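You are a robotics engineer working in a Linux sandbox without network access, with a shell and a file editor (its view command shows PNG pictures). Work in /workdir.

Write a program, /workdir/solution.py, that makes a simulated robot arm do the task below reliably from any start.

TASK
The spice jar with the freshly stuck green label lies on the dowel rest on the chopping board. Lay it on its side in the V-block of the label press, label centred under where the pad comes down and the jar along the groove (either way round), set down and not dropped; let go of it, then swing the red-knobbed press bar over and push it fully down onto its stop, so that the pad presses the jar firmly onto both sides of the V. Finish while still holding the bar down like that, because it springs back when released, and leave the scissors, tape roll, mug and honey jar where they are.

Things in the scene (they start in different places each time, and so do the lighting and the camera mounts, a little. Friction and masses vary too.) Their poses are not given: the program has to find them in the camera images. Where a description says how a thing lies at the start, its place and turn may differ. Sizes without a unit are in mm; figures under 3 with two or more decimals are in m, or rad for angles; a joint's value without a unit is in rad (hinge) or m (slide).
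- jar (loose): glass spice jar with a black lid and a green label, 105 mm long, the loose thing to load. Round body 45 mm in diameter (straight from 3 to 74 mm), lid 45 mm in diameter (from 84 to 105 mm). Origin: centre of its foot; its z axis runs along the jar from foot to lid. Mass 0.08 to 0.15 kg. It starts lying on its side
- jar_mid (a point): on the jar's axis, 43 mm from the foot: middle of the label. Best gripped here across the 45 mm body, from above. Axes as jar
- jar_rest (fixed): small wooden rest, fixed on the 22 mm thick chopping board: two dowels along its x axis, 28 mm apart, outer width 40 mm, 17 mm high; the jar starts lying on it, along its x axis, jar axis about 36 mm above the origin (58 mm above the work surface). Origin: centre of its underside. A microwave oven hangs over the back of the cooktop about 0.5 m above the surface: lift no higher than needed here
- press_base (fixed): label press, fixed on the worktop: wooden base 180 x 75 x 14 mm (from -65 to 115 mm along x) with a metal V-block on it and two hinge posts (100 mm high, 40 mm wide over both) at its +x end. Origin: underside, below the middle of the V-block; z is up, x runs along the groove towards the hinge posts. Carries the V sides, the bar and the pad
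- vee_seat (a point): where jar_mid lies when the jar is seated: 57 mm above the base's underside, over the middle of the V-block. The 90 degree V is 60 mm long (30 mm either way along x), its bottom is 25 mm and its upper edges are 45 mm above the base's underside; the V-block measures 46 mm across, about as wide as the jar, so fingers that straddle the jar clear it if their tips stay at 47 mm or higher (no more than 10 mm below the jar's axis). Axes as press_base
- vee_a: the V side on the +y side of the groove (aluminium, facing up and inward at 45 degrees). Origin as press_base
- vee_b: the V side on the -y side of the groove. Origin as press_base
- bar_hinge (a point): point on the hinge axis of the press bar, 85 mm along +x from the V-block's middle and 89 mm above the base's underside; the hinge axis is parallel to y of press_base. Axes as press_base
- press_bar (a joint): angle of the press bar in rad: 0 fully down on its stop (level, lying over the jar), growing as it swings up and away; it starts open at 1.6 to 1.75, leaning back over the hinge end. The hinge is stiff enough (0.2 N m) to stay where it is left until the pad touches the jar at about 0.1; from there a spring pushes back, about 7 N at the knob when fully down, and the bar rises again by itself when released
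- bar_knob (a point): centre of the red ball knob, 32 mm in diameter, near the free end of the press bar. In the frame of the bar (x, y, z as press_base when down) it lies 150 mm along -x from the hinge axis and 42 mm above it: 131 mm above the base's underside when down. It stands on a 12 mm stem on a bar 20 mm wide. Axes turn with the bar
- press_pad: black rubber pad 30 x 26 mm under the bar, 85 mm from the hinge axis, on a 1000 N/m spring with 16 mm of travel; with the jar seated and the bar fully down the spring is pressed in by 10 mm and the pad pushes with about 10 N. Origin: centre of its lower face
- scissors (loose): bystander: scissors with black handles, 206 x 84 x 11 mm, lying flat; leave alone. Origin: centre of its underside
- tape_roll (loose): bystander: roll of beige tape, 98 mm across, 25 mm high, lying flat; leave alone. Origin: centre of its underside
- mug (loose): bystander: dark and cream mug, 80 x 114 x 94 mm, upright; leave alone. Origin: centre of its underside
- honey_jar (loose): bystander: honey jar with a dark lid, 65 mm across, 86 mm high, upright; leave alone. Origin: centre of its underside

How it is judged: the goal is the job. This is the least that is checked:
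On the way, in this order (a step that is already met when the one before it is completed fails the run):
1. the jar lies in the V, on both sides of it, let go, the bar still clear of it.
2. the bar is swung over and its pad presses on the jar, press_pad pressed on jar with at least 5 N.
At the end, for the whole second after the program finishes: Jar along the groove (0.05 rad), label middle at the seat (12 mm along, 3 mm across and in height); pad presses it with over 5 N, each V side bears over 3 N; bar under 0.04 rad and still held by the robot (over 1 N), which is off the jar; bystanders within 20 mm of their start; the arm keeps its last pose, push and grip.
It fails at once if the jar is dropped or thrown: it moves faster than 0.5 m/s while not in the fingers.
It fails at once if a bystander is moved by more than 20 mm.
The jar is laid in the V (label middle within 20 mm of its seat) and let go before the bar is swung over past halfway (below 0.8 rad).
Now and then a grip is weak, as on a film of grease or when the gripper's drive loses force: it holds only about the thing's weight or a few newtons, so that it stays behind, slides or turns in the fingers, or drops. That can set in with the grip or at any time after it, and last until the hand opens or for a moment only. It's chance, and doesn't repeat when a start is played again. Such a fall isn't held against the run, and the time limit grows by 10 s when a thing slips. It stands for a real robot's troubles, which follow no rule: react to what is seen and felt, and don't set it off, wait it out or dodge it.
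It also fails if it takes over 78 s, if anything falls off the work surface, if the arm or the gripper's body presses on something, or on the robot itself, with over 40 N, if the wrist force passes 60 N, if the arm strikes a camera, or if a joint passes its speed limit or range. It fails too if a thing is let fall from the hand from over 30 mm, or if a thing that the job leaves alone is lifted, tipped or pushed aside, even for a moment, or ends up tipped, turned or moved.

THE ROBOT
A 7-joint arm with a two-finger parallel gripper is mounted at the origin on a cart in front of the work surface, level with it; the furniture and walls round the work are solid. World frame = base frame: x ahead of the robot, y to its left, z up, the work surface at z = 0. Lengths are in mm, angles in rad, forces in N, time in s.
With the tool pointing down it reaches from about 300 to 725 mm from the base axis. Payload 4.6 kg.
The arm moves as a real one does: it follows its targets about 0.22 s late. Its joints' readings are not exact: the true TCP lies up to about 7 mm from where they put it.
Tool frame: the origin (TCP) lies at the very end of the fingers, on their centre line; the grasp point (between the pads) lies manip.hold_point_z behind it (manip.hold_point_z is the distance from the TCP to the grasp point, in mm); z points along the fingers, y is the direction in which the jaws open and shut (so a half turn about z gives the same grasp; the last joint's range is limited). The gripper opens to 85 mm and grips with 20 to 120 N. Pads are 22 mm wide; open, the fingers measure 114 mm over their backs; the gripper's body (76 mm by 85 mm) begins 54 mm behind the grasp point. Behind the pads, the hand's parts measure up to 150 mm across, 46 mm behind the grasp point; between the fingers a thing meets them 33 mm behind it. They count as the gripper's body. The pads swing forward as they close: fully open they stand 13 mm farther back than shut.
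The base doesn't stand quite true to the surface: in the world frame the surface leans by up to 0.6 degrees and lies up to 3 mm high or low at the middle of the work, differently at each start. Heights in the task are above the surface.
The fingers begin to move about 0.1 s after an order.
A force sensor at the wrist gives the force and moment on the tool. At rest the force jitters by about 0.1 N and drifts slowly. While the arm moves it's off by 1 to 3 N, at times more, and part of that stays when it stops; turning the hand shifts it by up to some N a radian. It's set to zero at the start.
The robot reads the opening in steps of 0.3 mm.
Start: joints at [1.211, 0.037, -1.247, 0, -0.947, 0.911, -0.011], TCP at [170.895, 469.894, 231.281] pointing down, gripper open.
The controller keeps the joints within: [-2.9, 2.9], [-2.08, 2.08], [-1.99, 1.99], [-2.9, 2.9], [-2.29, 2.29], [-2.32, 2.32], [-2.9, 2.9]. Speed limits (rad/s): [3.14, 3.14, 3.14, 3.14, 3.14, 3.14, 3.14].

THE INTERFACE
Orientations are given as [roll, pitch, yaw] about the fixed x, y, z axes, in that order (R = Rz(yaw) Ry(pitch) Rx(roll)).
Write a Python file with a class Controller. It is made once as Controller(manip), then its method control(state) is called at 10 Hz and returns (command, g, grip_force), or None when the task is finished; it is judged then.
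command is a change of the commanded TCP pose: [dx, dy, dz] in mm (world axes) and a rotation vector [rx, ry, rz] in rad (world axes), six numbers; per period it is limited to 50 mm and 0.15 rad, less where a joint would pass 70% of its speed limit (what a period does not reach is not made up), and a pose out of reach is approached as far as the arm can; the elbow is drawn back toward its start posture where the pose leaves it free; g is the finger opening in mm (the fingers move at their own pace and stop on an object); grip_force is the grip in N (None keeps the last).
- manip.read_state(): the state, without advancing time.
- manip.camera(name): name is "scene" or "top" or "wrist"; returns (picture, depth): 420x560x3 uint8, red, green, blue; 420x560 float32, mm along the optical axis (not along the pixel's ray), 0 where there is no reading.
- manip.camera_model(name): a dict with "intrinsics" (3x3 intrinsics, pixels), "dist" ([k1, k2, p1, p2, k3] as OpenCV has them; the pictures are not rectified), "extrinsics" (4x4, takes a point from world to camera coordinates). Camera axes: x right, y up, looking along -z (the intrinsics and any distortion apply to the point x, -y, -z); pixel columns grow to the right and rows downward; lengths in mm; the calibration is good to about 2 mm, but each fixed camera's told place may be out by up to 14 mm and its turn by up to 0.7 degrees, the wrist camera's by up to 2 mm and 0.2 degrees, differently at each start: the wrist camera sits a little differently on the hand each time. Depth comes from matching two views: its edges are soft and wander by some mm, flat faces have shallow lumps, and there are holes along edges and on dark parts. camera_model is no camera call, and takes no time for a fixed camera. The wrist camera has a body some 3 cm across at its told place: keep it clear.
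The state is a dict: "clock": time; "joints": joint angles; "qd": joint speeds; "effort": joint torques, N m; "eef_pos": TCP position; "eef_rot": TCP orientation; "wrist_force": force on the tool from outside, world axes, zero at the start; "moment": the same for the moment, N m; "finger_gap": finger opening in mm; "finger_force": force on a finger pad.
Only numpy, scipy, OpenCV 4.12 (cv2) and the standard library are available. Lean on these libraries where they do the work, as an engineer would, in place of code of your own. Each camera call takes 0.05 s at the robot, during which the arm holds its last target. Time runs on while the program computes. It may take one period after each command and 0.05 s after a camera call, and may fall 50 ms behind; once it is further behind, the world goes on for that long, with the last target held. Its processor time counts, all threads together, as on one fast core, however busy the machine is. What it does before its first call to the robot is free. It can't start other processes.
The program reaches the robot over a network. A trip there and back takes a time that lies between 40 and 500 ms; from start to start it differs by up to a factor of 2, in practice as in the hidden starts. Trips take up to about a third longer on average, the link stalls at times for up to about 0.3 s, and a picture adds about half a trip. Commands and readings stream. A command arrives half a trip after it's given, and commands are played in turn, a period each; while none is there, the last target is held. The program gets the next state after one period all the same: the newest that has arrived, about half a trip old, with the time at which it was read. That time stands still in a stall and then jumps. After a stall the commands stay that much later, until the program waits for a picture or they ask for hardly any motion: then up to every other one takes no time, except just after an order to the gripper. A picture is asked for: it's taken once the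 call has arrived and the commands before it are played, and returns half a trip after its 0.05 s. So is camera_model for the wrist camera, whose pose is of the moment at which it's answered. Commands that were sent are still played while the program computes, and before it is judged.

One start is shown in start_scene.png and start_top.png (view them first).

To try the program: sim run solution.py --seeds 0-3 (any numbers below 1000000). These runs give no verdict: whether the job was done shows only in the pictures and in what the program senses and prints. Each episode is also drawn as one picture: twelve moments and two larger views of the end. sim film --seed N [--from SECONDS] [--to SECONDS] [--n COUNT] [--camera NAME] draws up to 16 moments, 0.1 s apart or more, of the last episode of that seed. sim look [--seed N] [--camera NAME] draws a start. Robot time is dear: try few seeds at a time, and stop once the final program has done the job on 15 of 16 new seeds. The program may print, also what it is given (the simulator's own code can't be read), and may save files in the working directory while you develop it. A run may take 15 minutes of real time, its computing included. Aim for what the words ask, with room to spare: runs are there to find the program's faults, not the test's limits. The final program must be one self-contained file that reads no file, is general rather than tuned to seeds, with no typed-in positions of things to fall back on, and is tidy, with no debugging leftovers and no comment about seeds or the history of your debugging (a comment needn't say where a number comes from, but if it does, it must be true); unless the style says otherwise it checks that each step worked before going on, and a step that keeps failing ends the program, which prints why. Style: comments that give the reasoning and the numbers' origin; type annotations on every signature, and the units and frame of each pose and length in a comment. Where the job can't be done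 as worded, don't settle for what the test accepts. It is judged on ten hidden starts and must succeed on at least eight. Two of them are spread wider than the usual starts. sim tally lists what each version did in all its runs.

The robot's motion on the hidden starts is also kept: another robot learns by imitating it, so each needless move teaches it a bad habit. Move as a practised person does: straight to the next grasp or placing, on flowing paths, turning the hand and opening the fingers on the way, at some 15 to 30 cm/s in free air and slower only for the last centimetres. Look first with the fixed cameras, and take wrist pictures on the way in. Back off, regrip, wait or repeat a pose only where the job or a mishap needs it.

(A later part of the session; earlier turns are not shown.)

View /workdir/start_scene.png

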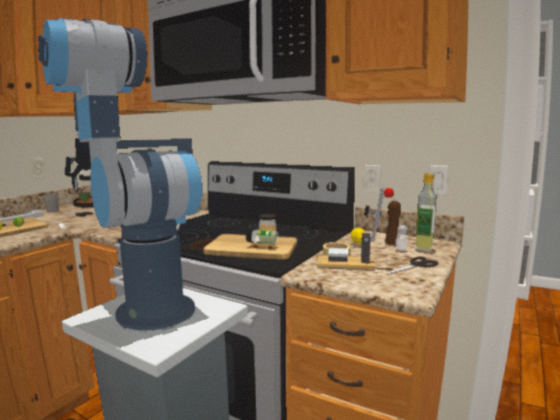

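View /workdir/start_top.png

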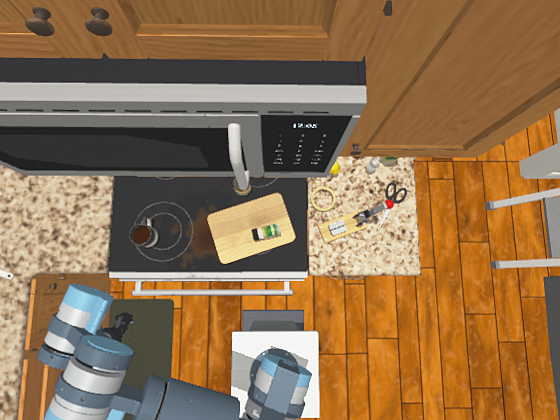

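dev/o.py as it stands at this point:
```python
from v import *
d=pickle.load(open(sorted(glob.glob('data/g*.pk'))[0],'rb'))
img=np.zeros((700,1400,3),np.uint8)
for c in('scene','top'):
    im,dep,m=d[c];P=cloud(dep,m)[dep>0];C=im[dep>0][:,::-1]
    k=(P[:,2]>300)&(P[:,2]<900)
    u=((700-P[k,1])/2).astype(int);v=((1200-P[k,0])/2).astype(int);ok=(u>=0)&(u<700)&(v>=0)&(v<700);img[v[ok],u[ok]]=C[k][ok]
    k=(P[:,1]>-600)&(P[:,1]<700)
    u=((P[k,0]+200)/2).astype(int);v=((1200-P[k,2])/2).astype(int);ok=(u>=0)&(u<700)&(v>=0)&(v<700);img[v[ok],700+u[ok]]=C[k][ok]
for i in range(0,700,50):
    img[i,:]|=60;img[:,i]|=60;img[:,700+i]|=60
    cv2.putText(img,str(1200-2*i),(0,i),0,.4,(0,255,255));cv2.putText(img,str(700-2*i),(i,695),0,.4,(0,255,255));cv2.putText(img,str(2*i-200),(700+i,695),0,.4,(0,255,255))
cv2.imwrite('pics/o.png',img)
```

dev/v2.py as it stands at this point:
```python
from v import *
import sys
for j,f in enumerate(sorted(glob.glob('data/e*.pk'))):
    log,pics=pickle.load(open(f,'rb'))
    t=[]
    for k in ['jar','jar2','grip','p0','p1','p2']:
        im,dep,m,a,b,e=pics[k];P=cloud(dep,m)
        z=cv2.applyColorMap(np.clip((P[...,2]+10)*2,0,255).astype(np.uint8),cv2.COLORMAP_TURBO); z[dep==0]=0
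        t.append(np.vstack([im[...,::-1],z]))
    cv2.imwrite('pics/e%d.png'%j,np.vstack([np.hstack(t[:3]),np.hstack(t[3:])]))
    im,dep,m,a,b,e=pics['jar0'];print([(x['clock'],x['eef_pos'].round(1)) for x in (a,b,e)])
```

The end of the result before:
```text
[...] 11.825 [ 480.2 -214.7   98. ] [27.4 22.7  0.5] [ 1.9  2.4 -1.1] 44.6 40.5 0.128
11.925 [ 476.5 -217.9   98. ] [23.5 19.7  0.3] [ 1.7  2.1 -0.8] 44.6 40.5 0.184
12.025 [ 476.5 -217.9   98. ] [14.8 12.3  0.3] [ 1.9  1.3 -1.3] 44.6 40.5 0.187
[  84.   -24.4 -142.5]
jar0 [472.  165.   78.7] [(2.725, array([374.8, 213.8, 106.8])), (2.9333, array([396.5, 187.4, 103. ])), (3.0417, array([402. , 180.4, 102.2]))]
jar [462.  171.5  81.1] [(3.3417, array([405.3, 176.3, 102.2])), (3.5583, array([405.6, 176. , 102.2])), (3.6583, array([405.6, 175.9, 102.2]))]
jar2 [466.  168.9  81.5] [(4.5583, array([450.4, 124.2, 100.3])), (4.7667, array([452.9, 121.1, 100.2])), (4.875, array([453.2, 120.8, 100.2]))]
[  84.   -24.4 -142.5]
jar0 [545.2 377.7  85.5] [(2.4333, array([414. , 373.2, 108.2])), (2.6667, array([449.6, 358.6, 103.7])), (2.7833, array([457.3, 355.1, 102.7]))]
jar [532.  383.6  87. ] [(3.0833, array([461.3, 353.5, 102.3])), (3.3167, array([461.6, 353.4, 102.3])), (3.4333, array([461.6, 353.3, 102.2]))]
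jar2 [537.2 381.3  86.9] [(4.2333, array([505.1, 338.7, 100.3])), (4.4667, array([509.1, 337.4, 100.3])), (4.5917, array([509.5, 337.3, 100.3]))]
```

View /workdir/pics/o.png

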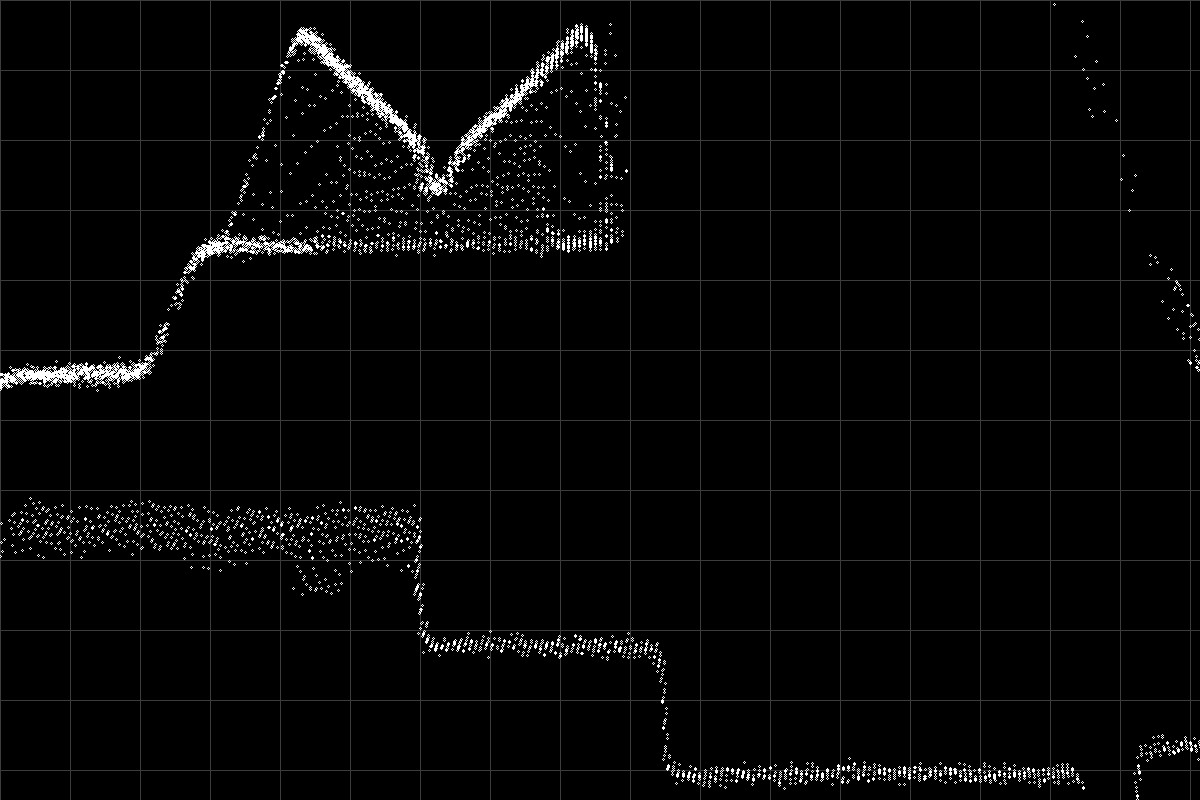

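```bash
cd /workdir; cat > solution.py <<'E'
"""Lay the spice jar in the label press, swing the bar over and hold it down on its stop.

The top camera gives rough places; wrist pictures on the way in give exact ones. The jar is
gripped from above and set down by feel. The bar is pushed by its knob with the shut fingers:
unlike a grip on the knob, a push cannot fight the hinge and does not depend on friction.

Units are mm, rad, N and s throughout. Frames:
  world  the robot's base: x ahead, y to the left, z up.
  tool   origin at the TCP, z along the fingers, y across the jaws; the camera is on the +x side.
  press  origin under the V-block's middle, x along the groove towards the hinge, z up.
A hand pose is [x, y, z, yaw, lean_x, lean_y] in the world frame: the TCP's place, the heading of
tool x with the fingers pointing down, and a level rotation vector that then leans the hand.
"""
from __future__ import annotations

from dataclasses import dataclass, replace
from typing import Any, Generator, Sequence

import cv2
import numpy as np
from scipy import ndimage
from scipy.interpolate import BSpline
from scipy.optimize import least_squares
from scipy.spatial.transform import Rotation

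Array = np.ndarray
Command = tuple[Array, float, float]
Steps = Generator[Command, None, Any]  # a piece of the job, yielding one command per period

UP = np.array([0.0, 0.0, 1.0])

# Sizes from the task description (mm, rad).
JAR_RADIUS = 22.5
JAR_LENGTH = 105.0
JAR_MID = 43.0                           # label middle, from the foot
REST_AXIS_HEIGHT = 58.0                  # jar axis above the surface at the start
SEAT = np.array([0.0, 0.0, 57.0])        # press frame
HINGE = np.array([85.0, 0.0, 89.0])      # press frame
KNOB_ALONG, KNOB_ABOVE = 150.0, 42.0     # knob centre from the hinge, bar down
KNOB_RADIUS = 16.0
VEE_HALF_LENGTH = 30.0
PAD_HALF_WIDTH = 11.0
JAWS_OPEN = 85.0

# The arm's wrist, measured in the top camera's depth picture (mm).
WRIST_HEIGHT = 365.0                     # TCP to the axis of the wrist motor
WRIST_RADIUS = 70.0                      # motor of radius 50, seen corner-on

# TCP height for travel (mm above the surface). Open fingertips then pass 24 mm over the mug,
# and the wrist motor's top 23 mm under the microwave, whose underside measures 543 mm.
TRAVEL_HEIGHT = 105.0
# TCP below the jar's axis (mm). At a 45 mm opening the tips stand 2 to 3 mm behind the TCP,
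# which keeps them within the 10 mm that clear the V-block.
GRASP_DEPTH = 10.0
JAWS_NEAR = 66.0                         # mm, about 10 mm of room on either side of the jar
GRIP_FORCE = 30.0                        # N, twenty times the heaviest jar's weight
YAW_RANGE = 2.7                          # rad from the arm's heading; the last joint ends at 2.9

PERIOD = 0.1                             # s
TRAVEL_SPEED = 270.0                     # mm/s
SWING_SPEED = 190.0                      # mm/s
ACCELERATION = 650.0                     # mm/s^2
LANDING = 250.0                          # mm/s^2, gentler braking towards a contact
TURN_LEVER = 220.0                       # mm of path per rad, keeps turns under 0.15 rad a period

# Feeling for a contact: the target leads the last reading by at most this much (mm). The arm
# measures about 15 N/mm downwards, so the force stays near 25 N however late the readings are.
FEEL_LEAD = 1.7
TOUCH_FORCE = 3.0                        # N, the jar rests on its support
# The bar's spring (7 N) and hinge (0.2 N m / 150 mm) take 8.3 N and the sensor may be 3 N off;
# anything beyond that is borne by the stop.
STOP_FORCE = 15.0
CRASH_FORCE = 35.0                       # N, more than any planned move should meet
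ATTEMPTS = 4


class Failure(Exception):
    """The job cannot go on."""


class Mishap(Exception):
    """The jar is not where it should be; `place` (world, mm) is where to look for it, if known."""

    def __init__(self, why: str, place: Array | None = None) -> None:
        super().__init__(why)
        self.place = place


# ---------------------------------------------------------------------------- geometry

def wrap(angle: float) -> float:
    """The same angle within -pi..pi."""
    return (angle + np.pi) % (2 * np.pi) - np.pi


def heading(vector: Array) -> float:
    """Angle of a world vector about z, from x."""
    return float(np.arctan2(vector[1], vector[0]))


def level(yaw: float) -> Array:
    """Level unit vector with the given heading."""
    return np.array([np.cos(yaw), np.sin(yaw), 0.0])


def unit(vector: Array) -> Array:
    return vector / max(np.linalg.norm(vector), 1e-9)


def hand_pose(place: Array, yaw: float, lean: Sequence[float] = (0.0, 0.0)) -> Array:
    """Hand pose from the TCP's place (world, mm), the yaw and the lean (rad)."""
    return np.array([*place, yaw, lean[0], lean[1]], dtype=float)


def hand_rotation(pose: Array) -> Rotation:
    """Tool to world rotation of a hand pose."""
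    return Rotation.from_rotvec([*pose[4:], 0.0]) * Rotation.from_euler("xz", [np.pi, pose[3]])


def lean_towards(yaw: float, angle: float) -> Array:
    """The lean that tips the wrist by `angle` (rad) towards the world heading `yaw`."""
    return angle * level(yaw + np.pi / 2)[:2]


def at_height(pose: Array, z: float) -> Array:
    """The same hand pose with the TCP at world height z (mm)."""
    return np.r_[pose[:2], z, pose[3:]]


def arm_yaw(yaw: float, place: Array) -> float:
    """The turn of `yaw` within half a revolution of the arm's heading at `place` (world, mm)."""
    return heading(place) + wrap(yaw - heading(place))


def tool_matrix(state: dict) -> Array:
    """4x4 tool to world transform (mm) of a reading."""
    matrix = np.eye(4)
    matrix[:3, :3] = Rotation.from_euler("xyz", state["eef_rot"]).as_matrix()
    matrix[:3, 3] = state["eef_pos"]
    return matrix


def plan_path(corners: Sequence[Array], speed: float, braking: float) -> Array:
    """Hand poses, one per period, from rest to rest along a curve that rounds off the corners."""
    degree = min(2, len(corners) - 1)
    knots = np.r_[np.zeros(degree), np.linspace(0, 1, len(corners) - degree + 1), np.ones(degree)]
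    curve = BSpline(knots, np.array(corners), degree)(np.linspace(0, 1, 300))
    chords = np.diff(curve, axis=0) * np.r_[1, 1, 1, np.full(3, TURN_LEVER)]
    lengths = np.linalg.norm(chords, axis=1) + 1e-9
    bend = np.linalg.norm(np.diff(chords / lengths[:, None], axis=0), axis=1) / lengths[1:]
    along = np.r_[0, np.cumsum(lengths)]
    # Squared speeds: capped in bends, then by what can be gained before and lost after a point.
    cap = np.r_[0, np.minimum(speed ** 2, ACCELERATION / (bend + 1e-9)), 0]
    gain = 2 * ACCELERATION * along
    squared = np.minimum(np.minimum.accumulate(cap - gain) + gain,
                         np.minimum.accumulate((cap + gain)[::-1])[::-1] - gain)
    speeds = np.sqrt(np.minimum(squared, 2 * braking * (along[-1] - along)).clip(0))
    times = np.r_[0, np.cumsum(2 * lengths / (speeds[1:] + speeds[:-1] + 1e-9))]
    ticks = np.linspace(0, times[-1], int(np.ceil(times[-1] / PERIOD)) + 1)[1:]
    return np.column_stack([np.interp(ticks, times, column) for column in curve.T])


@dataclass(frozen=True)
class Jar:
    """The jar in the world frame, or in the tool frame where that is said."""
    mid: Array   # label middle, mm
    axis: Array  # unit vector from foot to lid


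@dataclass(frozen=True)
class Press:
    """The press frame in the world frame."""
    origin: Array  # mm
    yaw: float     # heading of press x, rad

    def to_world(self, local: Sequence[float] | Array) -> Array:
        return self.origin + Rotation.from_euler("z", self.yaw).apply(local)

    def to_local(self, world: Array) -> Array:
        return (world - self.origin) @ Rotation.from_euler("z", self.yaw).as_matrix()

    def knob(self, angle: float) -> Array:
        """Knob centre (world, mm) at a bar angle (rad)."""
        arm = Rotation.from_euler("y", angle).apply([-KNOB_ALONG, 0.0, KNOB_ABOVE])
        return self.to_world(HINGE + arm)

    def bar_angle(self, knob: Array) -> float:
        """Bar angle (rad) for a knob centre (world, mm)."""
        arm = self.to_local(knob) - HINGE
        return float(np.arctan2(arm[2], -arm[0]) - np.arctan2(KNOB_ABOVE, KNOB_ALONG))


# ---------------------------------------------------------------------------- perception

@dataclass(frozen=True)
class Cloud:
    """The pixels of a picture that have a depth."""
    points: Array  # n x 3, mm, world frame unless said otherwise
    hsv: Array     # n x 3, OpenCV's ranges
    eye: Array     # the camera's place in the same frame, mm

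    def where(self, keep: Array) -> Cloud:
        return Cloud(self.points[keep], self.hsv[keep], self.eye)

    def moved(self, matrix: Array) -> Cloud:
        """The cloud under a 4x4 transform (mm)."""
        turn, shift = matrix[:3, :3], matrix[:3, 3]
        return Cloud(self.points @ turn.T + shift, self.hsv, turn @ self.eye + shift)


class Lens:
    """Turns one camera's pictures into clouds in that camera's frame."""

    def __init__(self, model: dict, stride: int) -> None:
        self.grid = np.s_[::stride, ::stride]
        pixels = np.dstack(np.meshgrid(np.arange(560.0), np.arange(420.0)))[self.grid]
        flat = cv2.undistortPoints(pixels.reshape(-1, 1, 2), model["intrinsics"], model["dist"])
        self.rays = np.c_[flat[:, 0, 0], -flat[:, 0, 1], -np.ones(len(flat))]

    def cloud(self, picture: Array, depth: Array) -> Cloud:
        # Soft depth edges leave points in mid-air. A step of 4% of the range over two pixels
        # is a slope of 80 degrees and more, which no face of interest has.
        spread = (cv2.dilate(depth, None) - cv2.erode(np.where(depth > 0, depth, 1e6), None))
        keep = ((depth > 0) & (spread < 0.04 * depth))[self.grid].ravel()
        hsv = cv2.cvtColor(picture, cv2.COLOR_RGB2HSV)[self.grid].reshape(-1, 3)
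        points = self.rays[keep] * depth[self.grid].ravel()[keep, None]
        return Cloud(points, hsv[keep], np.zeros(3))


class HeightMap:
    """Highest point in each cell of a level grid (world, mm); empty cells copy the nearest."""
    CELL = 4.0  # mm, about a pixel of the top camera

    def __init__(self, points: Array) -> None:
        self.corner = points[:, :2].min(axis=0)
        cells = np.rint((points[:, :2] - self.corner) / self.CELL).astype(int)
        grid = np.full(cells.max(axis=0) + 1, -np.inf)
        np.maximum.at(grid, tuple(cells.T), points[:, 2])
        self.seen = np.isfinite(grid)
        nearest = ndimage.distance_transform_edt(~self.seen, return_distances=False,
                                                 return_indices=True)
        self.grid = grid[tuple(nearest)]

    def at(self, places: Array) -> Array:
        """Heights under world places (..., 2 or 3)."""
        cells = (places[..., :2] - self.corner) / self.CELL
        return ndimage.map_coordinates(self.grid, np.moveaxis(cells, -1, 0), order=1,
                                       mode="nearest")


def thinned(points: Array, count: int) -> Array:
    """About `count` of the points at most, to bound the computing time."""
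    return points[::max(1, len(points) // count)]


def work_area(cloud: Cloud) -> Cloud:
    """What lies on or over the work surface within the arm's reach (300 to 725 mm, plus a jar)."""
    x, y, z = cloud.points.T
    return cloud.where((x > 250) & (np.hypot(x, y) < 790) & (z > -45))


def levelled(cloud: Cloud) -> Cloud:
    """A fixed camera's cloud with the work surface brought to z = 0, taking out its tilt error."""
    points = work_area(cloud).points
    points = thinned(points[points[:, 2] < 45], 4000)
    if len(points) < 500:
        raise Failure("the top camera does not see the work surface")
    terms = np.c_[points[:, :2], np.ones(len(points))]
    plane = np.array([0.0, 0.0, np.median(points[:, 2])])
    for band in (12.0, 8.0, 5.0, 5.0):  # mm, narrowing to shed the board and the things on it
        flat = abs(points[:, 2] - terms @ plane) < band
        plane = np.linalg.lstsq(terms[flat], points[flat, 2], rcond=None)[0]
    shear = np.eye(4)
    shear[2, [0, 1, 3]] = -plane
    return cloud.moved(shear)


def from_axis(points: Array, centre: Array, axis: Array) -> tuple[Array, Array]:
    """Distances (mm) of points along a line and away from it."""
    along = (points - centre) @ axis
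    return along, np.linalg.norm(points - centre - along[:, None] * axis, axis=1)


def fit_barrel(cloud: Cloud, centre: Array, axis: Array, across: Array,
               noise: float) -> tuple[Array, Array, Cloud] | None:
    """Fit the jar's barrel near a guess: a point on its axis, the axis and the points on it.

    Only the strip that faces the camera side is used, as supports and fingers touch the flanks
    (which lie along `across`). `noise` is the depth noise in mm.
    """
    normal = unit(np.cross(axis, across))
    normal *= np.sign((cloud.eye - centre) @ normal)

    def line(p: Array) -> tuple[Array, Array]:
        return centre + p[0] * across + p[1] * normal, unit(axis + p[2] * across + p[3] * normal)

    cloud = cloud.where(np.linalg.norm(cloud.points - centre, axis=1) < 85)
    params = np.zeros(4)
    for band in (12.0, 6.0, 3.0 * noise):  # mm round the barrel's skin
        along, radius = from_axis(cloud.points, *line(params))
        facing = (cloud.points - line(params)[0]) @ normal - along * (line(params)[1] @ normal)
        skin = cloud.where((abs(radius - JAR_RADIUS) < band) & (facing > 8) & (abs(along) < 75))
        if len(skin.points) < 60:
            return None
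        sample = thinned(skin.points, 400)
        params = least_squares(lambda p: from_axis(sample, *line(p))[1] - JAR_RADIUS, params,
                               loss="soft_l1", f_scale=noise, x_scale=[1, 1, 0.03, 0.03],
                               max_nfev=8).x
    return *line(params), skin


def find_jar(cloud: Cloud, noise: float) -> Jar | None:
    """The lying jar, found by its shape, since the label may face down after a fall."""
    cloud = work_area(cloud)
    cloud = cloud.where(cloud.points[:, 2] < TRAVEL_HEIGHT)
    if len(cloud.points) < 500:
        return None
    heights = HeightMap(cloud.points)
    tall = thinned(np.argwhere(heights.seen & (heights.grid > 30)), 700)
    if not len(tall):
        return None
    places = heights.corner + heights.CELL * tall
    # A ridge at least 76 mm long that stands clear on both sides: too long for the V-block or
    # the lid of the honey jar, too narrow for the board.
    stations = np.linspace(-38, 38, 5)[:, None, None]
    yaws = np.linspace(0, np.pi, 18, endpoint=False)
    scores = []
    for yaw in yaws:
        spine = places + stations * level(yaw)[:2]
        side = 38 * level(yaw + np.pi / 2)[:2]
        crest = heights.at(spine)
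        flanks = [np.median(heights.at(spine + sign * side), axis=0) for sign in (1, -1)]
        scores.append(2 * crest.min(axis=0) - crest.mean(axis=0) - np.maximum(*flanks).clip(0))
    scores = np.array(scores)
    for _ in range(3):
        turn, index = np.unravel_index(scores.argmax(), scores.shape)
        if scores[turn, index] < 12:
            break
        place = places[index]
        centre = np.r_[place, heights.at(place[None])[0] - JAR_RADIUS]
        fit = fit_barrel(cloud, centre, level(yaws[turn]), level(yaws[turn] + np.pi / 2), noise)
        jar = jar_from_barrel(*fit) if fit else None
        if jar:
            return jar
        scores[:, np.linalg.norm(places - place, axis=1) < 40] = 0
    return None


def jar_from_barrel(centre: Array, axis: Array, skin: Cloud) -> Jar | None:
    """Place the label on a barrel, or None if that lacks the jar's length or its black lid."""
    along = (skin.points - centre) @ axis
    low, high = np.percentile(along, [0.5, 99.5])
    if not 85 < high - low < 120:
        return None
    shade = [np.median(skin.hsv[abs(along - end) < 16, 2]) for end in (low, high)]
    if min(shade) > 0.7 * max(shade):
        return None
    middle = centre + axis * (low + high) / 2
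    axis = axis if shade[1] < shade[0] else -axis
    return Jar(middle - axis * (JAR_LENGTH / 2 - JAR_MID), axis)


def find_held_jar(cloud: Cloud, gripped: Jar) -> Jar | None:
    """The jar between the fingers. Cloud, `gripped` (as it was taken) and result: tool frame."""
    across = np.array([0.0, 1.0, 0.0])
    # Between the fingers, and short of the palm, which is 52 mm behind the TCP.
    cloud = cloud.where((abs(cloud.points[:, 1]) < 19) & (cloud.points[:, 2] > -46)
                        & (np.linalg.norm(cloud.points - gripped.mid, axis=1) < 75))
    sample = thinned(cloud.points, 500)

    def support(axis: Array) -> int:
        return int(np.sum(abs(from_axis(sample, gripped.mid, axis)[1] - JAR_RADIUS) < 4))

    # In a weak grip the jar swings about the line through the pads.
    swings = Rotation.from_rotvec(np.outer(np.linspace(-1.6, 1.6, 33), across))
    fit = fit_barrel(cloud, gripped.mid, max(swings.apply(gripped.axis), key=support), across, 1.0)
    if not fit:
        return None
    centre, axis, skin = fit
    low, high = np.percentile((skin.points - centre) @ axis, [0.5, 99.5])
    if high - low < 40:
        return None
    # The hand hides one end, so measure from the one that points to the camera's side.
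    if gripped.axis[0] > 0:
        return Jar(centre + axis * (high - (JAR_LENGTH - JAR_MID)), axis)
    return Jar(centre + axis * (low + JAR_MID), axis)


def find_knob(cloud: Cloud) -> Array | None:
    """Centre of the red knob (world, mm), which is always between 115 and 262 mm high."""
    cloud = work_area(cloud)
    hue, saturation, value = cloud.hsv.T
    z = cloud.points[:, 2]
    red = cloud.points[((hue < 6) | (hue > 172)) & (saturation > 150) & (value > 50)
                       & (z > 105) & (z < 290)]
    if len(red) < 5:
        return None
    face = np.median(red, axis=0)
    # The median of a ball's visible half lies 0.7 radii in front of its centre.
    guess = face + 0.7 * KNOB_RADIUS * unit(face - cloud.eye)
    if len(red) < 100:  # too few pixels to show the curvature
        return guess
    return least_squares(lambda centre: np.linalg.norm(red - centre, axis=1) - KNOB_RADIUS,
                         guess, loss="cauchy", max_nfev=10).x


def find_press(cloud: Cloud, knob: Array) -> Press:
    """Rough press frame: the outline of base and V-block, tried all round the open bar's knob."""
    near = np.linalg.norm(cloud.points[:, :2] - knob[:2], axis=1) < 280
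    heights = HeightMap(cloud.points[near & (abs(cloud.points[:, 2] - 20) < 40)])
    x, y = np.mgrid[-80:56:6, -48:49:6].reshape(2, -1).astype(float)  # press frame, mm
    model = 14.0 * ((x > -65) & (abs(y) < 37.5)) + 22.0 * ((abs(x) < 30) & (abs(y) < 23))
    model = unit(model - model.mean())

    def best(yaws: Array, reaches: Array, sides: Array) -> tuple[float, float, float, float]:
        """Correlation, yaw and the knob's x and y in the press frame, for the best of a grid."""
        yaw, reach, side = (a.reshape(-1, 1) for a in np.meshgrid(yaws, reaches, sides))
        offsets = (x - reach + 1j * (y - side)) * np.exp(1j * yaw)
        seen = heights.at(knob[:2] + np.dstack([offsets.real, offsets.imag]))
        seen -= seen.mean(axis=1, keepdims=True)
        match = seen @ model / (np.linalg.norm(seen, axis=1) + 1e-9)
        i = match.argmax()
        return match[i], yaw[i, 0], reach[i, 0], side[i, 0]

    # With the bar at 1.6 to 1.75 rad the knob stands 131 to 153 mm along press x.
    _, yaw, reach, _ = best(np.radians(np.arange(-180, 180, 4)), np.arange(126, 160, 8), [0.0])
    match, yaw, reach, side = best(yaw + np.radians(np.arange(-4, 4.1, 1)),
                                   reach + np.arange(-6, 7, 3), np.arange(-6, 7, 2))
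    if match < 0.6:
        raise Failure("the top camera shows no V-block beside the red knob")
    return Press(np.r_[knob[:2], 0.0] - reach * level(yaw) - side * level(yaw + np.pi / 2), yaw)


def press_distance(local: Array, ground: float) -> Array:
    """Signed distance (mm) of press frame points from worktop, base and V-block."""
    x, y, z = local[..., 0], abs(local[..., 1]), local[..., 2]
    base = np.maximum(np.maximum(-65 - x, y - 37.5), z - 14)
    vee = np.maximum(np.maximum(abs(x) - VEE_HALF_LENGTH, y - 23),
                     np.maximum(z - 25 - y, z - 65 + y) / np.sqrt(2))
    return np.minimum(np.minimum(base, vee), z - ground)


def refine_press(cloud: Cloud, rough: Press) -> Press | None:
    """Exact press frame from a wrist picture that shows part of the V and the base's near end."""
    local = rough.to_local(cloud.points)
    x, y, z = local.T
    local = thinned(local[(x > -105) & (x < 45) & (abs(y) < 75) & (z > -20) & (z < 58)], 1500)
    if len(local) < 300:
        return None
    ground = np.percentile(local[:, 2], 15)
    shifts = np.mgrid[-24:25:4, -24:25:4, 0:7:3].reshape(3, -1).T + [0.0, 0.0, ground]
    misfit = abs(press_distance(thinned(local, 300) - shifts[:, None], ground - shifts[:, 2:]))
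    start = shifts[misfit.clip(max=6).mean(axis=1).argmin()]

    def residual(p: Array) -> Array:
        return press_distance(Press(p[:3], p[3]).to_local(local), p[4] - p[2])

    fit = least_squares(residual, [*start, 0.0, ground], loss="cauchy", f_scale=1.0,
                        x_scale=[1, 1, 1, 0.02, 1], max_nfev=25)
    on_vee = local[:, 2] - fit.x[2] > 24
    if np.sum(abs(fit.fun[on_vee]) < 2) < max(25, 0.5 * on_vee.sum()) or abs(fit.x[3]) > 0.15:
        return None
    return Press(rough.to_world(fit.x[:3]), rough.yaw + fit.x[3])


def is_seated(jar: Jar, press: Press) -> bool:
    """Whether the jar lies in the V, label centred.

    Along the groove 8 of the allowed 12 mm are accepted. A jar cannot come to rest slightly
    off across the V, so there the limits only allow for the error between two pictures.
    """
    offset = press.to_local(jar.mid) - SEAT
    skew = np.linalg.norm(np.cross(jar.axis, level(press.yaw)))
    return bool(np.all(abs(offset) < [8.0, 6.0, 6.0]) and skew < 0.12)


# ---------------------------------------------------------------------------- the robot

class Robot:
    """Streams paths, works the gripper, feels for contacts and takes pictures."""

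    def __init__(self, manip: Any) -> None:
        self.manip = manip
        top, wrist = manip.camera_model("top"), manip.camera_model("wrist")
        self.state = manip.read_state()
        self.top_lens, self.wrist_lens = Lens(top, 1), Lens(wrist, 2)
        self.top_to_world = np.linalg.inv(top["extrinsics"])
        # Taken once at rest, so that later pictures need no further trip over the network.
        self.wrist_to_tool = np.linalg.inv(wrist["extrinsics"] @ tool_matrix(self.state))
        self.target = self.measured_pose()  # the hand pose last commanded
        self.opening = JAWS_OPEN            # mm
        self.grip = GRIP_FORCE              # N
        self.carrying = False

    def measured_pose(self) -> Array:
        """The hand pose of the newest reading."""
        matrix = tool_matrix(self.state)
        swing = np.cross(UP, -matrix[:3, 2])
        lean = unit(swing) * np.arctan2(np.linalg.norm(swing), -matrix[2, 2])
        yaw = heading(Rotation.from_rotvec(-lean).apply(matrix[:3, 0]))
        return hand_pose(matrix[:3, 3], arm_yaw(yaw, matrix[:3, 3]), lean)

    def step(self, pose: Array) -> Steps:
        """Command a hand pose for one period."""
        turn = (hand_rotation(pose) * hand_rotation(self.target).inv()).as_rotvec()
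        change = np.r_[pose[:3] - self.target[:3], turn]
        self.target = pose
        yield change, self.opening, self.grip

    def hold(self, periods: int) -> Steps:
        for _ in range(periods):
            yield from self.step(self.target)

    def follow(self, corners: Sequence[Array], speed: float = TRAVEL_SPEED,
               braking: float = ACCELERATION) -> Steps:
        """Move past the corners (hand poses) to the last, watching the grip and the force."""
        path = plan_path([self.target, *corners], speed, braking)
        for index, pose in enumerate(path):
            yield from self.step(pose)
            # Fingers that close far inside the jar's 45 mm have lost it.
            if self.carrying and self.state["finger_gap"] < 30:
                place = self.state["eef_pos"].copy()
                for fraction in np.arange(1, 4):  # brake along the path over three periods
                    at = min(index + fraction - fraction ** 2 / 6, len(path) - 1)
                    yield from self.step(np.array(
                        [np.interp(at, np.arange(len(path)), column) for column in path.T]))
                raise Mishap("the jar slipped out of the fingers", place)
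            if np.linalg.norm(self.state["wrist_force"]) > CRASH_FORCE:
                yield from self.step(self.measured_pose())  # give up the push
                raise Failure("the hand ran into something")

    def feel_down(self, direction: Array, reach: float, force: float, unloaded: float) -> Steps:
        """Creep along a world direction until the upward force exceeds `unloaded` by `force`.

        Returns whether that happened within `reach` mm. The contact must show in two readings
        in a row, so that a bump does not count.
        """
        start, gone, felt = self.target, 0.0, 0
        for _ in range(int(20 + 10 * reach)):  # the pace is well over 1 mm/s on the slowest link
            done = (self.state["eef_pos"] - start[:3]) @ direction
            felt = felt + 1 if self.state["wrist_force"][2] - unloaded > force else 0
            if felt == 2:
                return True
            if not felt:
                if done > reach:
                    break
                gone = max(gone, min(gone + 0.6, done + FEEL_LEAD))  # 6 mm/s at most
            yield from self.step(start + np.r_[gone * direction, 0, 0, 0])
        return False

    def close_on_jar(self) -> Steps:
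        """Shut the fingers; returns whether they hold something of the jar's width firmly."""
        self.opening, self.grip = 0.0, GRIP_FORCE
        for _ in range(18):
            yield from self.hold(1)
            if self.state["finger_gap"] < 38:
                break
            if self.state["finger_gap"] < 49 and self.state["finger_force"] > 0.7 * GRIP_FORCE:
                return True
        return False

    def let_go(self) -> Steps:
        """Open the fingers and wait until they are clear of the jar."""
        self.opening, self.carrying = JAWS_NEAR, False
        for _ in range(25):
            yield from self.hold(1)
            if self.state["finger_gap"] > 2 * JAR_RADIUS + 4:
                return
        raise Failure("the fingers do not open")

    def top_picture(self) -> Cloud:
        """World cloud from the top camera, with heights above the work surface."""
        return levelled(self.top_lens.cloud(*self.manip.camera("top")).moved(self.top_to_world))

    def wrist_picture(self) -> Steps:
        """Returns the wrist camera's cloud in the tool frame and in the world frame."""
        # The arm trails its target by 0.22 s; until it has caught up, pose and picture disagree.
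        yield from self.hold(3)
        shot = self.manip.camera("wrist")
        self.state = self.manip.read_state()
        if abs(self.state["qd"]).max() > 0.08:  # rad/s, about 2 mm of error
            yield from self.hold(2)
            shot = self.manip.camera("wrist")
            self.state = self.manip.read_state()
        # What a limit cut off a command is not made up, so go on from where the arm really is.
        miss = abs(self.measured_pose() - self.target)
        if miss[:3].max() > 4 or miss[3:].max() > 0.03:
            self.target = self.measured_pose()
        in_tool = self.wrist_lens.cloud(*shot).moved(self.wrist_to_tool)
        return in_tool, in_tool.moved(tool_matrix(self.state))


# ---------------------------------------------------------------------------- the job

class Controller:
    """Runs the job as one script that yields a command per period."""

    def __init__(self, manip: Any) -> None:
        self.robot = Robot(manip)
        self.home = self.robot.target      # hand pose that leaves the top camera's view free
        self.overview = self.robot.top_picture()
        self.top_error = np.zeros(3)       # wrist camera's places less the top camera's, world, mm
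        self.rest: Jar | None = None       # the jar as it lay on its rest
        self.press: Press | None = None
        self.bar_angle = 0.0               # rad, as last seen
        self.script = self.job()

    def control(self, state: dict) -> Command | None:
        self.robot.state = state
        try:
            return next(self.script, None)
        except Failure as failure:
            print(f"Stopped: {failure}.")
            return None

    def job(self) -> Steps:
        knob = find_knob(self.overview)
        jar = find_jar(self.overview, 2.0)
        if knob is None or jar is None:
            raise Failure(f"the top camera does not show the {'red knob' if jar else 'jar'}")
        self.press = find_press(self.overview, knob)
        self.bar_angle = self.press.bar_angle(knob)
        yield from self.load_press(jar)
        yield from self.press_label()
        print("Done: the jar lies in the V and the bar is held down on its stop.")

    def load_press(self, jar: Jar) -> Steps:
        """Get the jar into the V, starting over from wherever a mishap leaves it."""
        for attempt in range(1, ATTEMPTS + 1):
            try:
                gripped = yield from self.pick(jar)
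                held = yield from self.carry(gripped)
                yield from self.place(held)
                yield from self.rise_and_check()
                return
            except Mishap as mishap:
                print(f"Attempt {attempt}: {mishap}.")
                if attempt < ATTEMPTS:
                    jar = yield from self.search(mishap.place)
        raise Failure(f"the jar is not in the V after {ATTEMPTS} attempts")

    # -- getting about

    def travel_height(self, goal: Array) -> float:
        """TCP height (world, mm) on the way to `goal`, raised for tall things close to the line."""
        start, points = self.robot.target[:2], self.overview.points + self.top_error
        points = points[(points[:, 2] > 90) & (points[:, 2] < 130)]
        line = goal[:2] - start
        along = ((points[:, :2] - start) @ line / max(line @ line, 1.0)).clip(0, 1)
        beside = np.linalg.norm(points[:, :2] - start - along[:, None] * line, axis=1) < 50
        clear = np.percentile(points[beside, 2], 90) + 25 if beside.sum() > 20 else 0.0
        return max(TRAVEL_HEIGHT + self.top_error[2], clear)

    def lean_at(self, place: Array, least: float) -> Array:
        """Lean towards the base that keeps the wrist 40 mm off the wall cabinets' fronts.

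        `place` is the TCP (world, mm), `least` the smallest lean (rad).
        """
        x, y, z = (self.overview.points + self.top_error).T
        # Beyond x = 400 the overview holds nothing of the arm itself.
        ahead = x[(x > 400) & (abs(y - place[1]) < 120) & (z > 450) & (z < 900)]
        front = np.percentile(ahead, 5) if len(ahead) > 50 else np.inf
        excess = place[0] + WRIST_RADIUS + 40 - front
        angle = np.clip(excess / (WRIST_HEIGHT * np.cos(heading(place))), least, 0.4)
        return lean_towards(heading(-place), angle)

    def press_pose(self, local: Sequence[float]) -> Array:
        """Upright hand pose at a press frame point (mm), with the camera away from the bar."""
        place = self.press.to_world(local)
        return hand_pose(place, arm_yaw(self.press.yaw + np.pi, place))

    def route_to(self, goal: Array) -> list[Array]:
        """Corners of a way to a hand pose at travel height that keeps low under the microwave."""
        start, corners = self.robot.target, []
        local = self.press.to_local(start[:3])
        if local[2] > 200 and np.hypot(*local[:2]) < 130:  # over the bar: go down in front of it
            corners = [self.press_pose([20, 0, local[2]]), self.press_pose([0, 0, 160])]
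        elif start[2] > goal[2] + 20:
            corners = [at_height(start + 0.6 * (goal - start), goal[2])]
        elif start[2] < goal[2] - 10:
            corners = [at_height(start, goal[2])]
        return [*corners, goal]

    def search(self, place: Array | None) -> Steps:
        """Returns the jar, looked for at `place` (world, mm) and then with the top camera."""
        robot = self.robot
        yield from robot.let_go()
        height = TRAVEL_HEIGHT + self.top_error[2]
        if place is not None:
            robot.opening = JAWS_OPEN
            goal = hand_pose(np.r_[place[:2], height], robot.target[3])
            yield from robot.follow(self.route_to(goal))
            last = None
            for _ in range(6):  # a fallen jar may still be rolling: wait for two like sightings
                in_tool, cloud = yield from robot.wrist_picture()
                jar = find_jar(cloud.where(in_tool.points[:, 2] > 0), 1.0)
                if jar is None:
                    break
                if last and np.linalg.norm(jar.mid - last.mid) < 3:
                    return jar
                last = jar
        halfway = at_height((robot.target + self.home) / 2, height)
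        yield from robot.follow([*self.route_to(halfway), self.home])
        jar = find_jar(robot.top_picture(), 2.0)
        if jar is None:
            raise Failure("the jar is nowhere to be seen within reach")
        return replace(jar, mid=jar.mid + self.top_error)

    # -- the jar

    def grasp_yaw(self, jar: Jar) -> float:
        """Of the two yaws along the jar, the one with the least turning from here to the press."""
        yaws = [arm_yaw(heading(sign * jar.axis), jar.mid) for sign in (1, -1)]
        final = self.press_pose(SEAT)[3]
        return min(yaws, key=lambda yaw: abs(yaw - self.robot.target[3]) + abs(yaw - final)
                   + 10 * max(0.0, abs(yaw - heading(jar.mid)) - YAW_RANGE))

    def pick(self, rough: Jar) -> Steps:
        """Grip the jar at its label. Returns the jar in the tool frame."""
        robot = self.robot
        # Look from just short of the jar, where it shows whole between the open fingers.
        above = np.r_[rough.mid[:2], TRAVEL_HEIGHT + self.top_error[2]]
        way = np.r_[above[:2] - robot.target[:2], 0.0]
        look = hand_pose(above - unit(way) * min(20.0, np.linalg.norm(way)), self.grasp_yaw(rough))
        robot.opening = JAWS_OPEN
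        yield from robot.follow(self.route_to(look))
        in_tool, cloud = yield from robot.wrist_picture()
        cloud = cloud.where(in_tool.points[:, 2] > 0)  # without the hand itself
        jar = find_jar(cloud, 1.0)
        if jar is None:
            raise Mishap("the wrist camera does not show the jar")
        if self.rest is None:
            # The top camera's error is much the same at the press as it is here.
            self.rest = jar
            self.top_error = jar.mid - np.r_[rough.mid[:2], REST_AXIS_HEIGHT]
            self.press = replace(self.press, origin=self.press.origin + self.top_error)

        yaw = self.grasp_yaw(jar)
        grasp = hand_pose(jar.mid - GRASP_DEPTH * UP, yaw)
        # A fallen jar may lie against the board or the rest: stay above what is under the tips.
        x, y, z = Press(grasp[:3], yaw).to_local(cloud.points).T
        for side in (1, -1):
            under = z[(abs(x) < PAD_HALF_WIDTH + 2) & (abs(side * y - 35) < 8)]
            if len(under) > 20:
                grasp[2] = max(grasp[2], jar.mid[2] - GRASP_DEPTH + np.percentile(under, 80))
        if grasp[2] > jar.mid[2] + 2:
            raise Failure("the jar lies where the fingers cannot get round it")

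        robot.opening = JAWS_NEAR
        yield from robot.follow([at_height(grasp, robot.target[2]),
                                 at_height(grasp, jar.mid[2] + JAR_RADIUS), grasp], braking=LANDING)
        yield from robot.hold(1)
        if not (yield from robot.close_on_jar()):
            raise Mishap("the fingers got no firm hold of the jar", jar.mid)
        robot.carrying = True
        to_tool = hand_rotation(grasp).inv()
        return Jar(to_tool.apply(jar.mid - grasp[:3]), to_tool.apply(jar.axis))

    def carry(self, gripped: Jar) -> Steps:
        """Bring the jar to the press and measure both. Returns the jar in the tool frame."""
        robot = self.robot
        # The jar would hide the V from straight above, so come in a little to the side.
        for side in (36.0, 60.0):
            look = self.press_pose([-12.0, side, 0.0])
            look[2] = self.travel_height(look)
            start = at_height(robot.target, look[2])
            way = look - start
            # The second corner keeps the lift steep, so that the jar leaves its rest upwards.
            onwards = start + way * min(0.5, 90 / max(np.linalg.norm(way[:2]), 1.0))
            yield from robot.follow([start, onwards, look])
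            in_tool, cloud = yield from robot.wrist_picture()
            held = find_held_jar(in_tool, gripped)
            if held is None and robot.state["finger_gap"] < 30:
                raise Mishap("the jar slipped out of the fingers", robot.state["eef_pos"])
            press = refine_press(cloud, self.press)
            if press:
                self.press = press
                return held or gripped
        raise Failure("the wrist camera does not show the V-block")

    def place(self, held: Jar) -> Steps:
        """Set the held jar (tool frame) down in the V."""
        dip = np.arctan2(held.axis[2] * np.sign(held.axis[0]), abs(held.axis[0]))
        # A jar that swung in the fingers is levelled by leaning the hand. Towards the open bar
        # there is room for 0.12 rad only; the V can push another 0.25 rad out of the jar.
        if dip < 0.37:
            yield from self.lay(held, self.press.to_world(SEAT), self.press_pose(SEAT)[3], 0.12)
            return
        yaw = arm_yaw(heading(self.rest.axis * np.sign(held.axis[0])), self.rest.mid)
        yield from self.lay(held, self.rest.mid, yaw, 1.0)
        back = hand_rotation(self.robot.target).apply([0.0, 0.0, -35.0])
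        yield from self.robot.follow([self.robot.target + np.r_[back + 30 * UP, 0, 0, 0]])
        raise Mishap("the jar swung in the fingers and was put back on its rest", self.rest.mid)

    def lay(self, held: Jar, seat: Array, yaw: float, most_lean: float) -> Steps:
        """Lower the held jar (tool frame) until it rests with its label at `seat`, and let go.

        `seat` is in the world frame (mm); the jar is to lie along the heading `yaw`, and the
        wrist may lean away from the camera's side by `most_lean` (rad).
        """
        robot = self.robot
        axis = held.axis * np.sign(held.axis[0])
        dip = np.arctan2(axis[2], axis[0])  # of the end on the camera's side
        lean = np.clip(dip, -1.0, most_lean)
        goal = hand_pose(seat, yaw, lean_towards(yaw + np.pi, lean))
        goal[:3] -= hand_rotation(goal).apply(held.mid)
        # Stop short by the measuring error and by what a jar still aslant sticks out below.
        aslant = VEE_HALF_LENGTH * np.tan(abs(dip - lean))
        near = goal[2] + 2.0 + aslant
        unloaded = robot.state["wrist_force"][2]
        yield from robot.follow([at_height(goal, max(robot.target[2], near + 30)),
                                 at_height(goal, near + 25), at_height(goal, near)],
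                                braking=LANDING)
        force = TOUCH_FORCE
        if aslant > 2:  # a firm push in the lightest grip swings the jar level
            force, robot.grip = 14.0, 20.0
        # In a weak grip the jar gives way and nothing is felt; it is down all the same, and
        # the next picture shows whether it lies well.
        yield from robot.feel_down(-UP, 6.0 + aslant, force, unloaded)
        yield from robot.let_go()

    def rise_and_check(self) -> Steps:
        """Rise in front of the open bar to just over its end, where jar and knob are in view."""
        # The bar's end and the knob are at most 262 mm high, and its pad reaches forward to
        # x = 65, which the gripper's body clears only while the TCP stays near x = 0.
        top = self.press_pose([75.0, 0.0, 280.0])
        top[4:] = self.lean_at(top[:3], 0.0)
        out = self.robot.target + np.r_[hand_rotation(self.robot.target).apply([0, 0, -45]), 0, 0, 0]
        yield from self.robot.follow([out, self.press_pose([0.0, 0.0, 190.0]),
                                      np.r_[self.press.to_world([15.0, 0.0, 280.0]), top[3:]], top])
        in_tool, cloud = yield from self.robot.wrist_picture()
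        cloud = cloud.where(in_tool.points[:, 2] > 0)
        jar = find_jar(cloud, 1.0)
        if jar is None or not is_seated(jar, self.press):
            raise Mishap("the jar does not lie properly in the V",
                         jar.mid if jar else self.press.origin)
        self.sight_bar(cloud)

    # -- the bar

    def sight_bar(self, cloud: Cloud) -> None:
        """Update the bar's angle, and the press's yaw, from the knob if the picture shows it."""
        knob = find_knob(cloud)
        if knob is None:
            return
        self.bar_angle = self.press.bar_angle(knob)
        x, y, _ = self.press.to_local(knob)
        if x > 100 and abs(y) < 12:  # a longer baseline than the V-block gave
            self.press = replace(self.press, yaw=self.press.yaw + np.arctan2(y, x))

    def push_pose(self, angle: float) -> Array:
        """Hand pose in which the shut fingers touch the knob at a bar angle (rad).

        While the bar is steep the fingers' side pushes. As it comes down the knob rolls round
        their edge, and at last their flat end stands on top of it.
        """
        rolled = np.interp(angle, [0.35, 1.05], [np.pi / 2, 0.0])
        knob_in_tool = np.array([
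            np.interp(angle, [0.12, 0.35], [0.0, PAD_HALF_WIDTH]) + KNOB_RADIUS * np.cos(rolled),
            0.0,
            np.interp(angle, [1.05, 1.5], [0.0, -12.0]) + KNOB_RADIUS * np.sin(rolled)])
        knob = self.press.knob(angle)
        # The push does not need the hand square to the bar, so spare the last joint's range.
        yaw = np.clip(arm_yaw(self.press.yaw + np.pi, knob),
                      heading(knob) - YAW_RANGE + 0.1, heading(knob) + YAW_RANGE - 0.1)
        # Reaching out past the open bar is easier with the wrist held back.
        lean = self.lean_at(knob + 30 * level(self.press.yaw), 0.18)
        pose = hand_pose(knob, yaw, lean * np.interp(angle, [0.2, 1.4], [0.0, 1.0]))
        pose[:3] -= hand_rotation(pose).apply(knob_in_tool)
        return pose

    def press_label(self) -> Steps:
        """Swing the bar over and push until its stop is felt."""
        robot = self.robot
        robot.opening = 0.0
        for attempt in range(1, 3):
            unloaded = robot.state["wrist_force"][2]
            # Come down 20 mm behind the knob, and end 2.5 mm (0.016 rad) short of the stop.
            angles = np.linspace(self.bar_angle + 0.13, 0.016, 14)
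            sweep = [self.push_pose(angle) for angle in angles]
            over = at_height(sweep[0], robot.target[2])
            yield from robot.follow([over, *sweep], SWING_SPEED, LANDING)
            down = unit(self.press.knob(0.0) - self.press.knob(0.016))
            if (yield from robot.feel_down(down, 9.0, STOP_FORCE, unloaded)):
                yield from robot.hold(3)
                if robot.state["wrist_force"][2] - unloaded > STOP_FORCE - 3:
                    return
            print(f"Attempt {attempt}: the bar's stop was not felt.")
            # Look again from over the hinge, clear of the bar whatever its angle.
            top = self.press_pose([75.0, 0.0, 280.0])
            top[4:] = self.lean_at(top[:3], 0.0)
            yield from robot.follow([at_height(robot.target, top[2]), top])
            self.sight_bar((yield from robot.wrist_picture())[1])
        raise Failure("the bar could not be pushed onto its stop")
E
cat > dev/off.py <<'E'
import sys;sys.path.insert(0,'/workdir')
from solution import *
import pickle,glob,time
np.set_printoptions(precision=2,suppress=True,linewidth=170)
def top(im,dep,m):
    t=time.process_time();c=levelled(Lens(m,1).cloud(im,dep).moved(np.linalg.inv(m['extrinsics'])));t1=time.process_time()
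    k=find_knob(c);j=find_jar(c,2.);t2=time.process_time();p=find_press(c,k);t3=time.process_time()
    print(j.mid,round(heading(j.axis),3),'|',p.origin,round(p.yaw,3),p.to_local(k),round(p.bar_angle(k),2),np.array([t1-t,t2-t1,t3-t2]));return j,p
for f in sorted(glob.glob('data/g*.pk')): top(*pickle.load(open(f,'rb'))['top'])
for f in sorted(glob.glob('data/e*.pk')):
    log,pics=pickle.load(open(f,'rb'));j0,p0=top(*pics['top'][:3])
    for k in ['jar','jar2','grip','p0','p1','p2']:
        im,dep,m,a,b,e=pics[k];L=Lens(m,2);t=time.process_time();c=L.cloud(im,dep).moved(np.linalg.inv(m['extrinsics']));ct=c.moved(np.linalg.inv(tool_matrix(e)))
        if k[0]=='j':
            j=find_jar(c.where(ct.points[:,2]>0),1.);print(k,j and (j.mid,j.axis,heading(j.axis)),time.process_time()-t)
            if j: err=j.mid-np.r_[j0.mid[:2],58]
        else:
            h=find_held_jar(ct,Jar(np.array([0,0,-10.]),np.array([1.,0,0])));p=refine_press(c,replace(p0,origin=p0.origin+err))
            print(k,h,p,p0.origin+err,time.process_time()-t)
E
OMP_NUM_THREADS=1 OPENBLAS_NUM_THREADS=1 python3 dev/off.py
```

```text
[445.4  119.3   60.34] 1.195 | [ 427.32 -327.11    0.  ] -1.414 [142.     6.   237.07] 1.67 [0.1  0.07 0.04]
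[516.09 336.37  56.27] 1.028 | [ 435.95 -258.3     0.  ] -1.658 [134.    -6.   234.99] 1.62 [0.07 0.06 0.04]
[464.73 233.9   58.33] 0.739 | [ 458.27 -296.08    0.  ] -1.588 [153.    -2.   232.44] 1.74 [0.07 0.06 0.04]
[438.65 133.87  56.67] 1.451 | [ 476.17 -216.63    0.  ] -1.152 [150.    -6.   234.26] 1.72 [0.07 0.07 0.04]
[430.48 249.16  55.27] 0.861 | [ 419.42 -294.19    0.  ] -1.518 [147.     2.   231.33] 1.71 [0.09 0.08 0.05]
[515.87 176.02  56.56] 0.908 | [ 454.26 -254.87    0.  ] -1.623 [150.     0.   232.28] 1.72 [0.05 0.06 0.05]
[439.01 134.38  58.95] 1.465 | [ 475.97 -214.32    0.  ] -1.204 [153.    2.  230.9] 1.74 [0.08 0.08 0.05]
jar (array([457.98, 119.76,  62.4 ]), array([ 0.18,  0.98, -0.01]), 1.3870072598665693) 0.048132875999999936
jar2 (array([458.5 , 116.67,  62.18]), array([ 0.18,  0.98, -0.02]), 1.3920213996791309) 0.05019128800000017
grip Jar(mid=array([ -1.21,  -1.51, -10.49]), axis=array([1.  , 0.06, 0.06])) None [ 495.45 -232.03    4.18] 0.03403054699999997
p0 Jar(mid=array([ -1.19,  -1.48, -10.36]), axis=array([1.  , 0.06, 0.06])) Press(origin=array([ 493.74, -241.12,    4.3 ]), yaw=np.float64(-1.1580225775615416)) [ 495.45 -232.03    4.18] 0.060822340999999724
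p1 Jar(mid=array([ -1.06,  -1.5 , -10.43]), axis=array([1.  , 0.06, 0.06])) Press(origin=array([ 491.86, -241.81,    4.19]), yaw=np.float64(-1.1786110798299745)) [ 495.45 -232.03    4.18] 0.056805996000000025
p2 Jar(mid=array([ -1.23,  -1.44, -10.39]), axis=array([1.  , 0.06, 0.06])) None [ 495.45 -232.03    4.18] 0.06070867099999999
[513.67 335.23  55.15] 1.075 | [ 431.48 -255.78    0.  ] -1.676 [137.     4.   235.45] 1.64 [0.08 0.07 0.05]
jar (array([509.89, 337.8 ,  67.38]), array([ 0.55,  0.84, -0.  ]), 0.9900228540396239) 0.056427778999999845
jar2 (array([511.29, 336.9 ,  67.42]), array([ 0.55,  0.84, -0.  ]), 0.9924593018680268) 0.05691648399999982
grip Jar(mid=array([-2.49,  0.52, -8.55]), axis=array([ 1.  , -0.02,  0.01])) None [ 429.1  -254.1     9.42] 0.028936136
p0 Jar(mid=array([-2.5 ,  0.45, -8.4 ]), axis=array([ 1.  , -0.02,  0.01])) Press(origin=array([ 433.81, -262.56,    5.21]), yaw=np.float64(-1.6410951490436145)) [ 429.1  -254.1     9.42] 0.03307560800000031
p1 Jar(mid=array([-2.54,  0.33, -8.41]), axis=array([ 1.  , -0.02,  0.01])) Press(origin=array([ 432.75, -263.09,    4.96]), yaw=np.float64(-1.6476428719468488)) [ 429.1  -254.1     9.42] 0.0359867890000003
p2 Jar(mid=array([-2.49,  0.51, -8.43]), axis=array([ 1.  , -0.02,  0.01])) None [ 429.1  -254.1     9.42] 0.043834130999999665
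```

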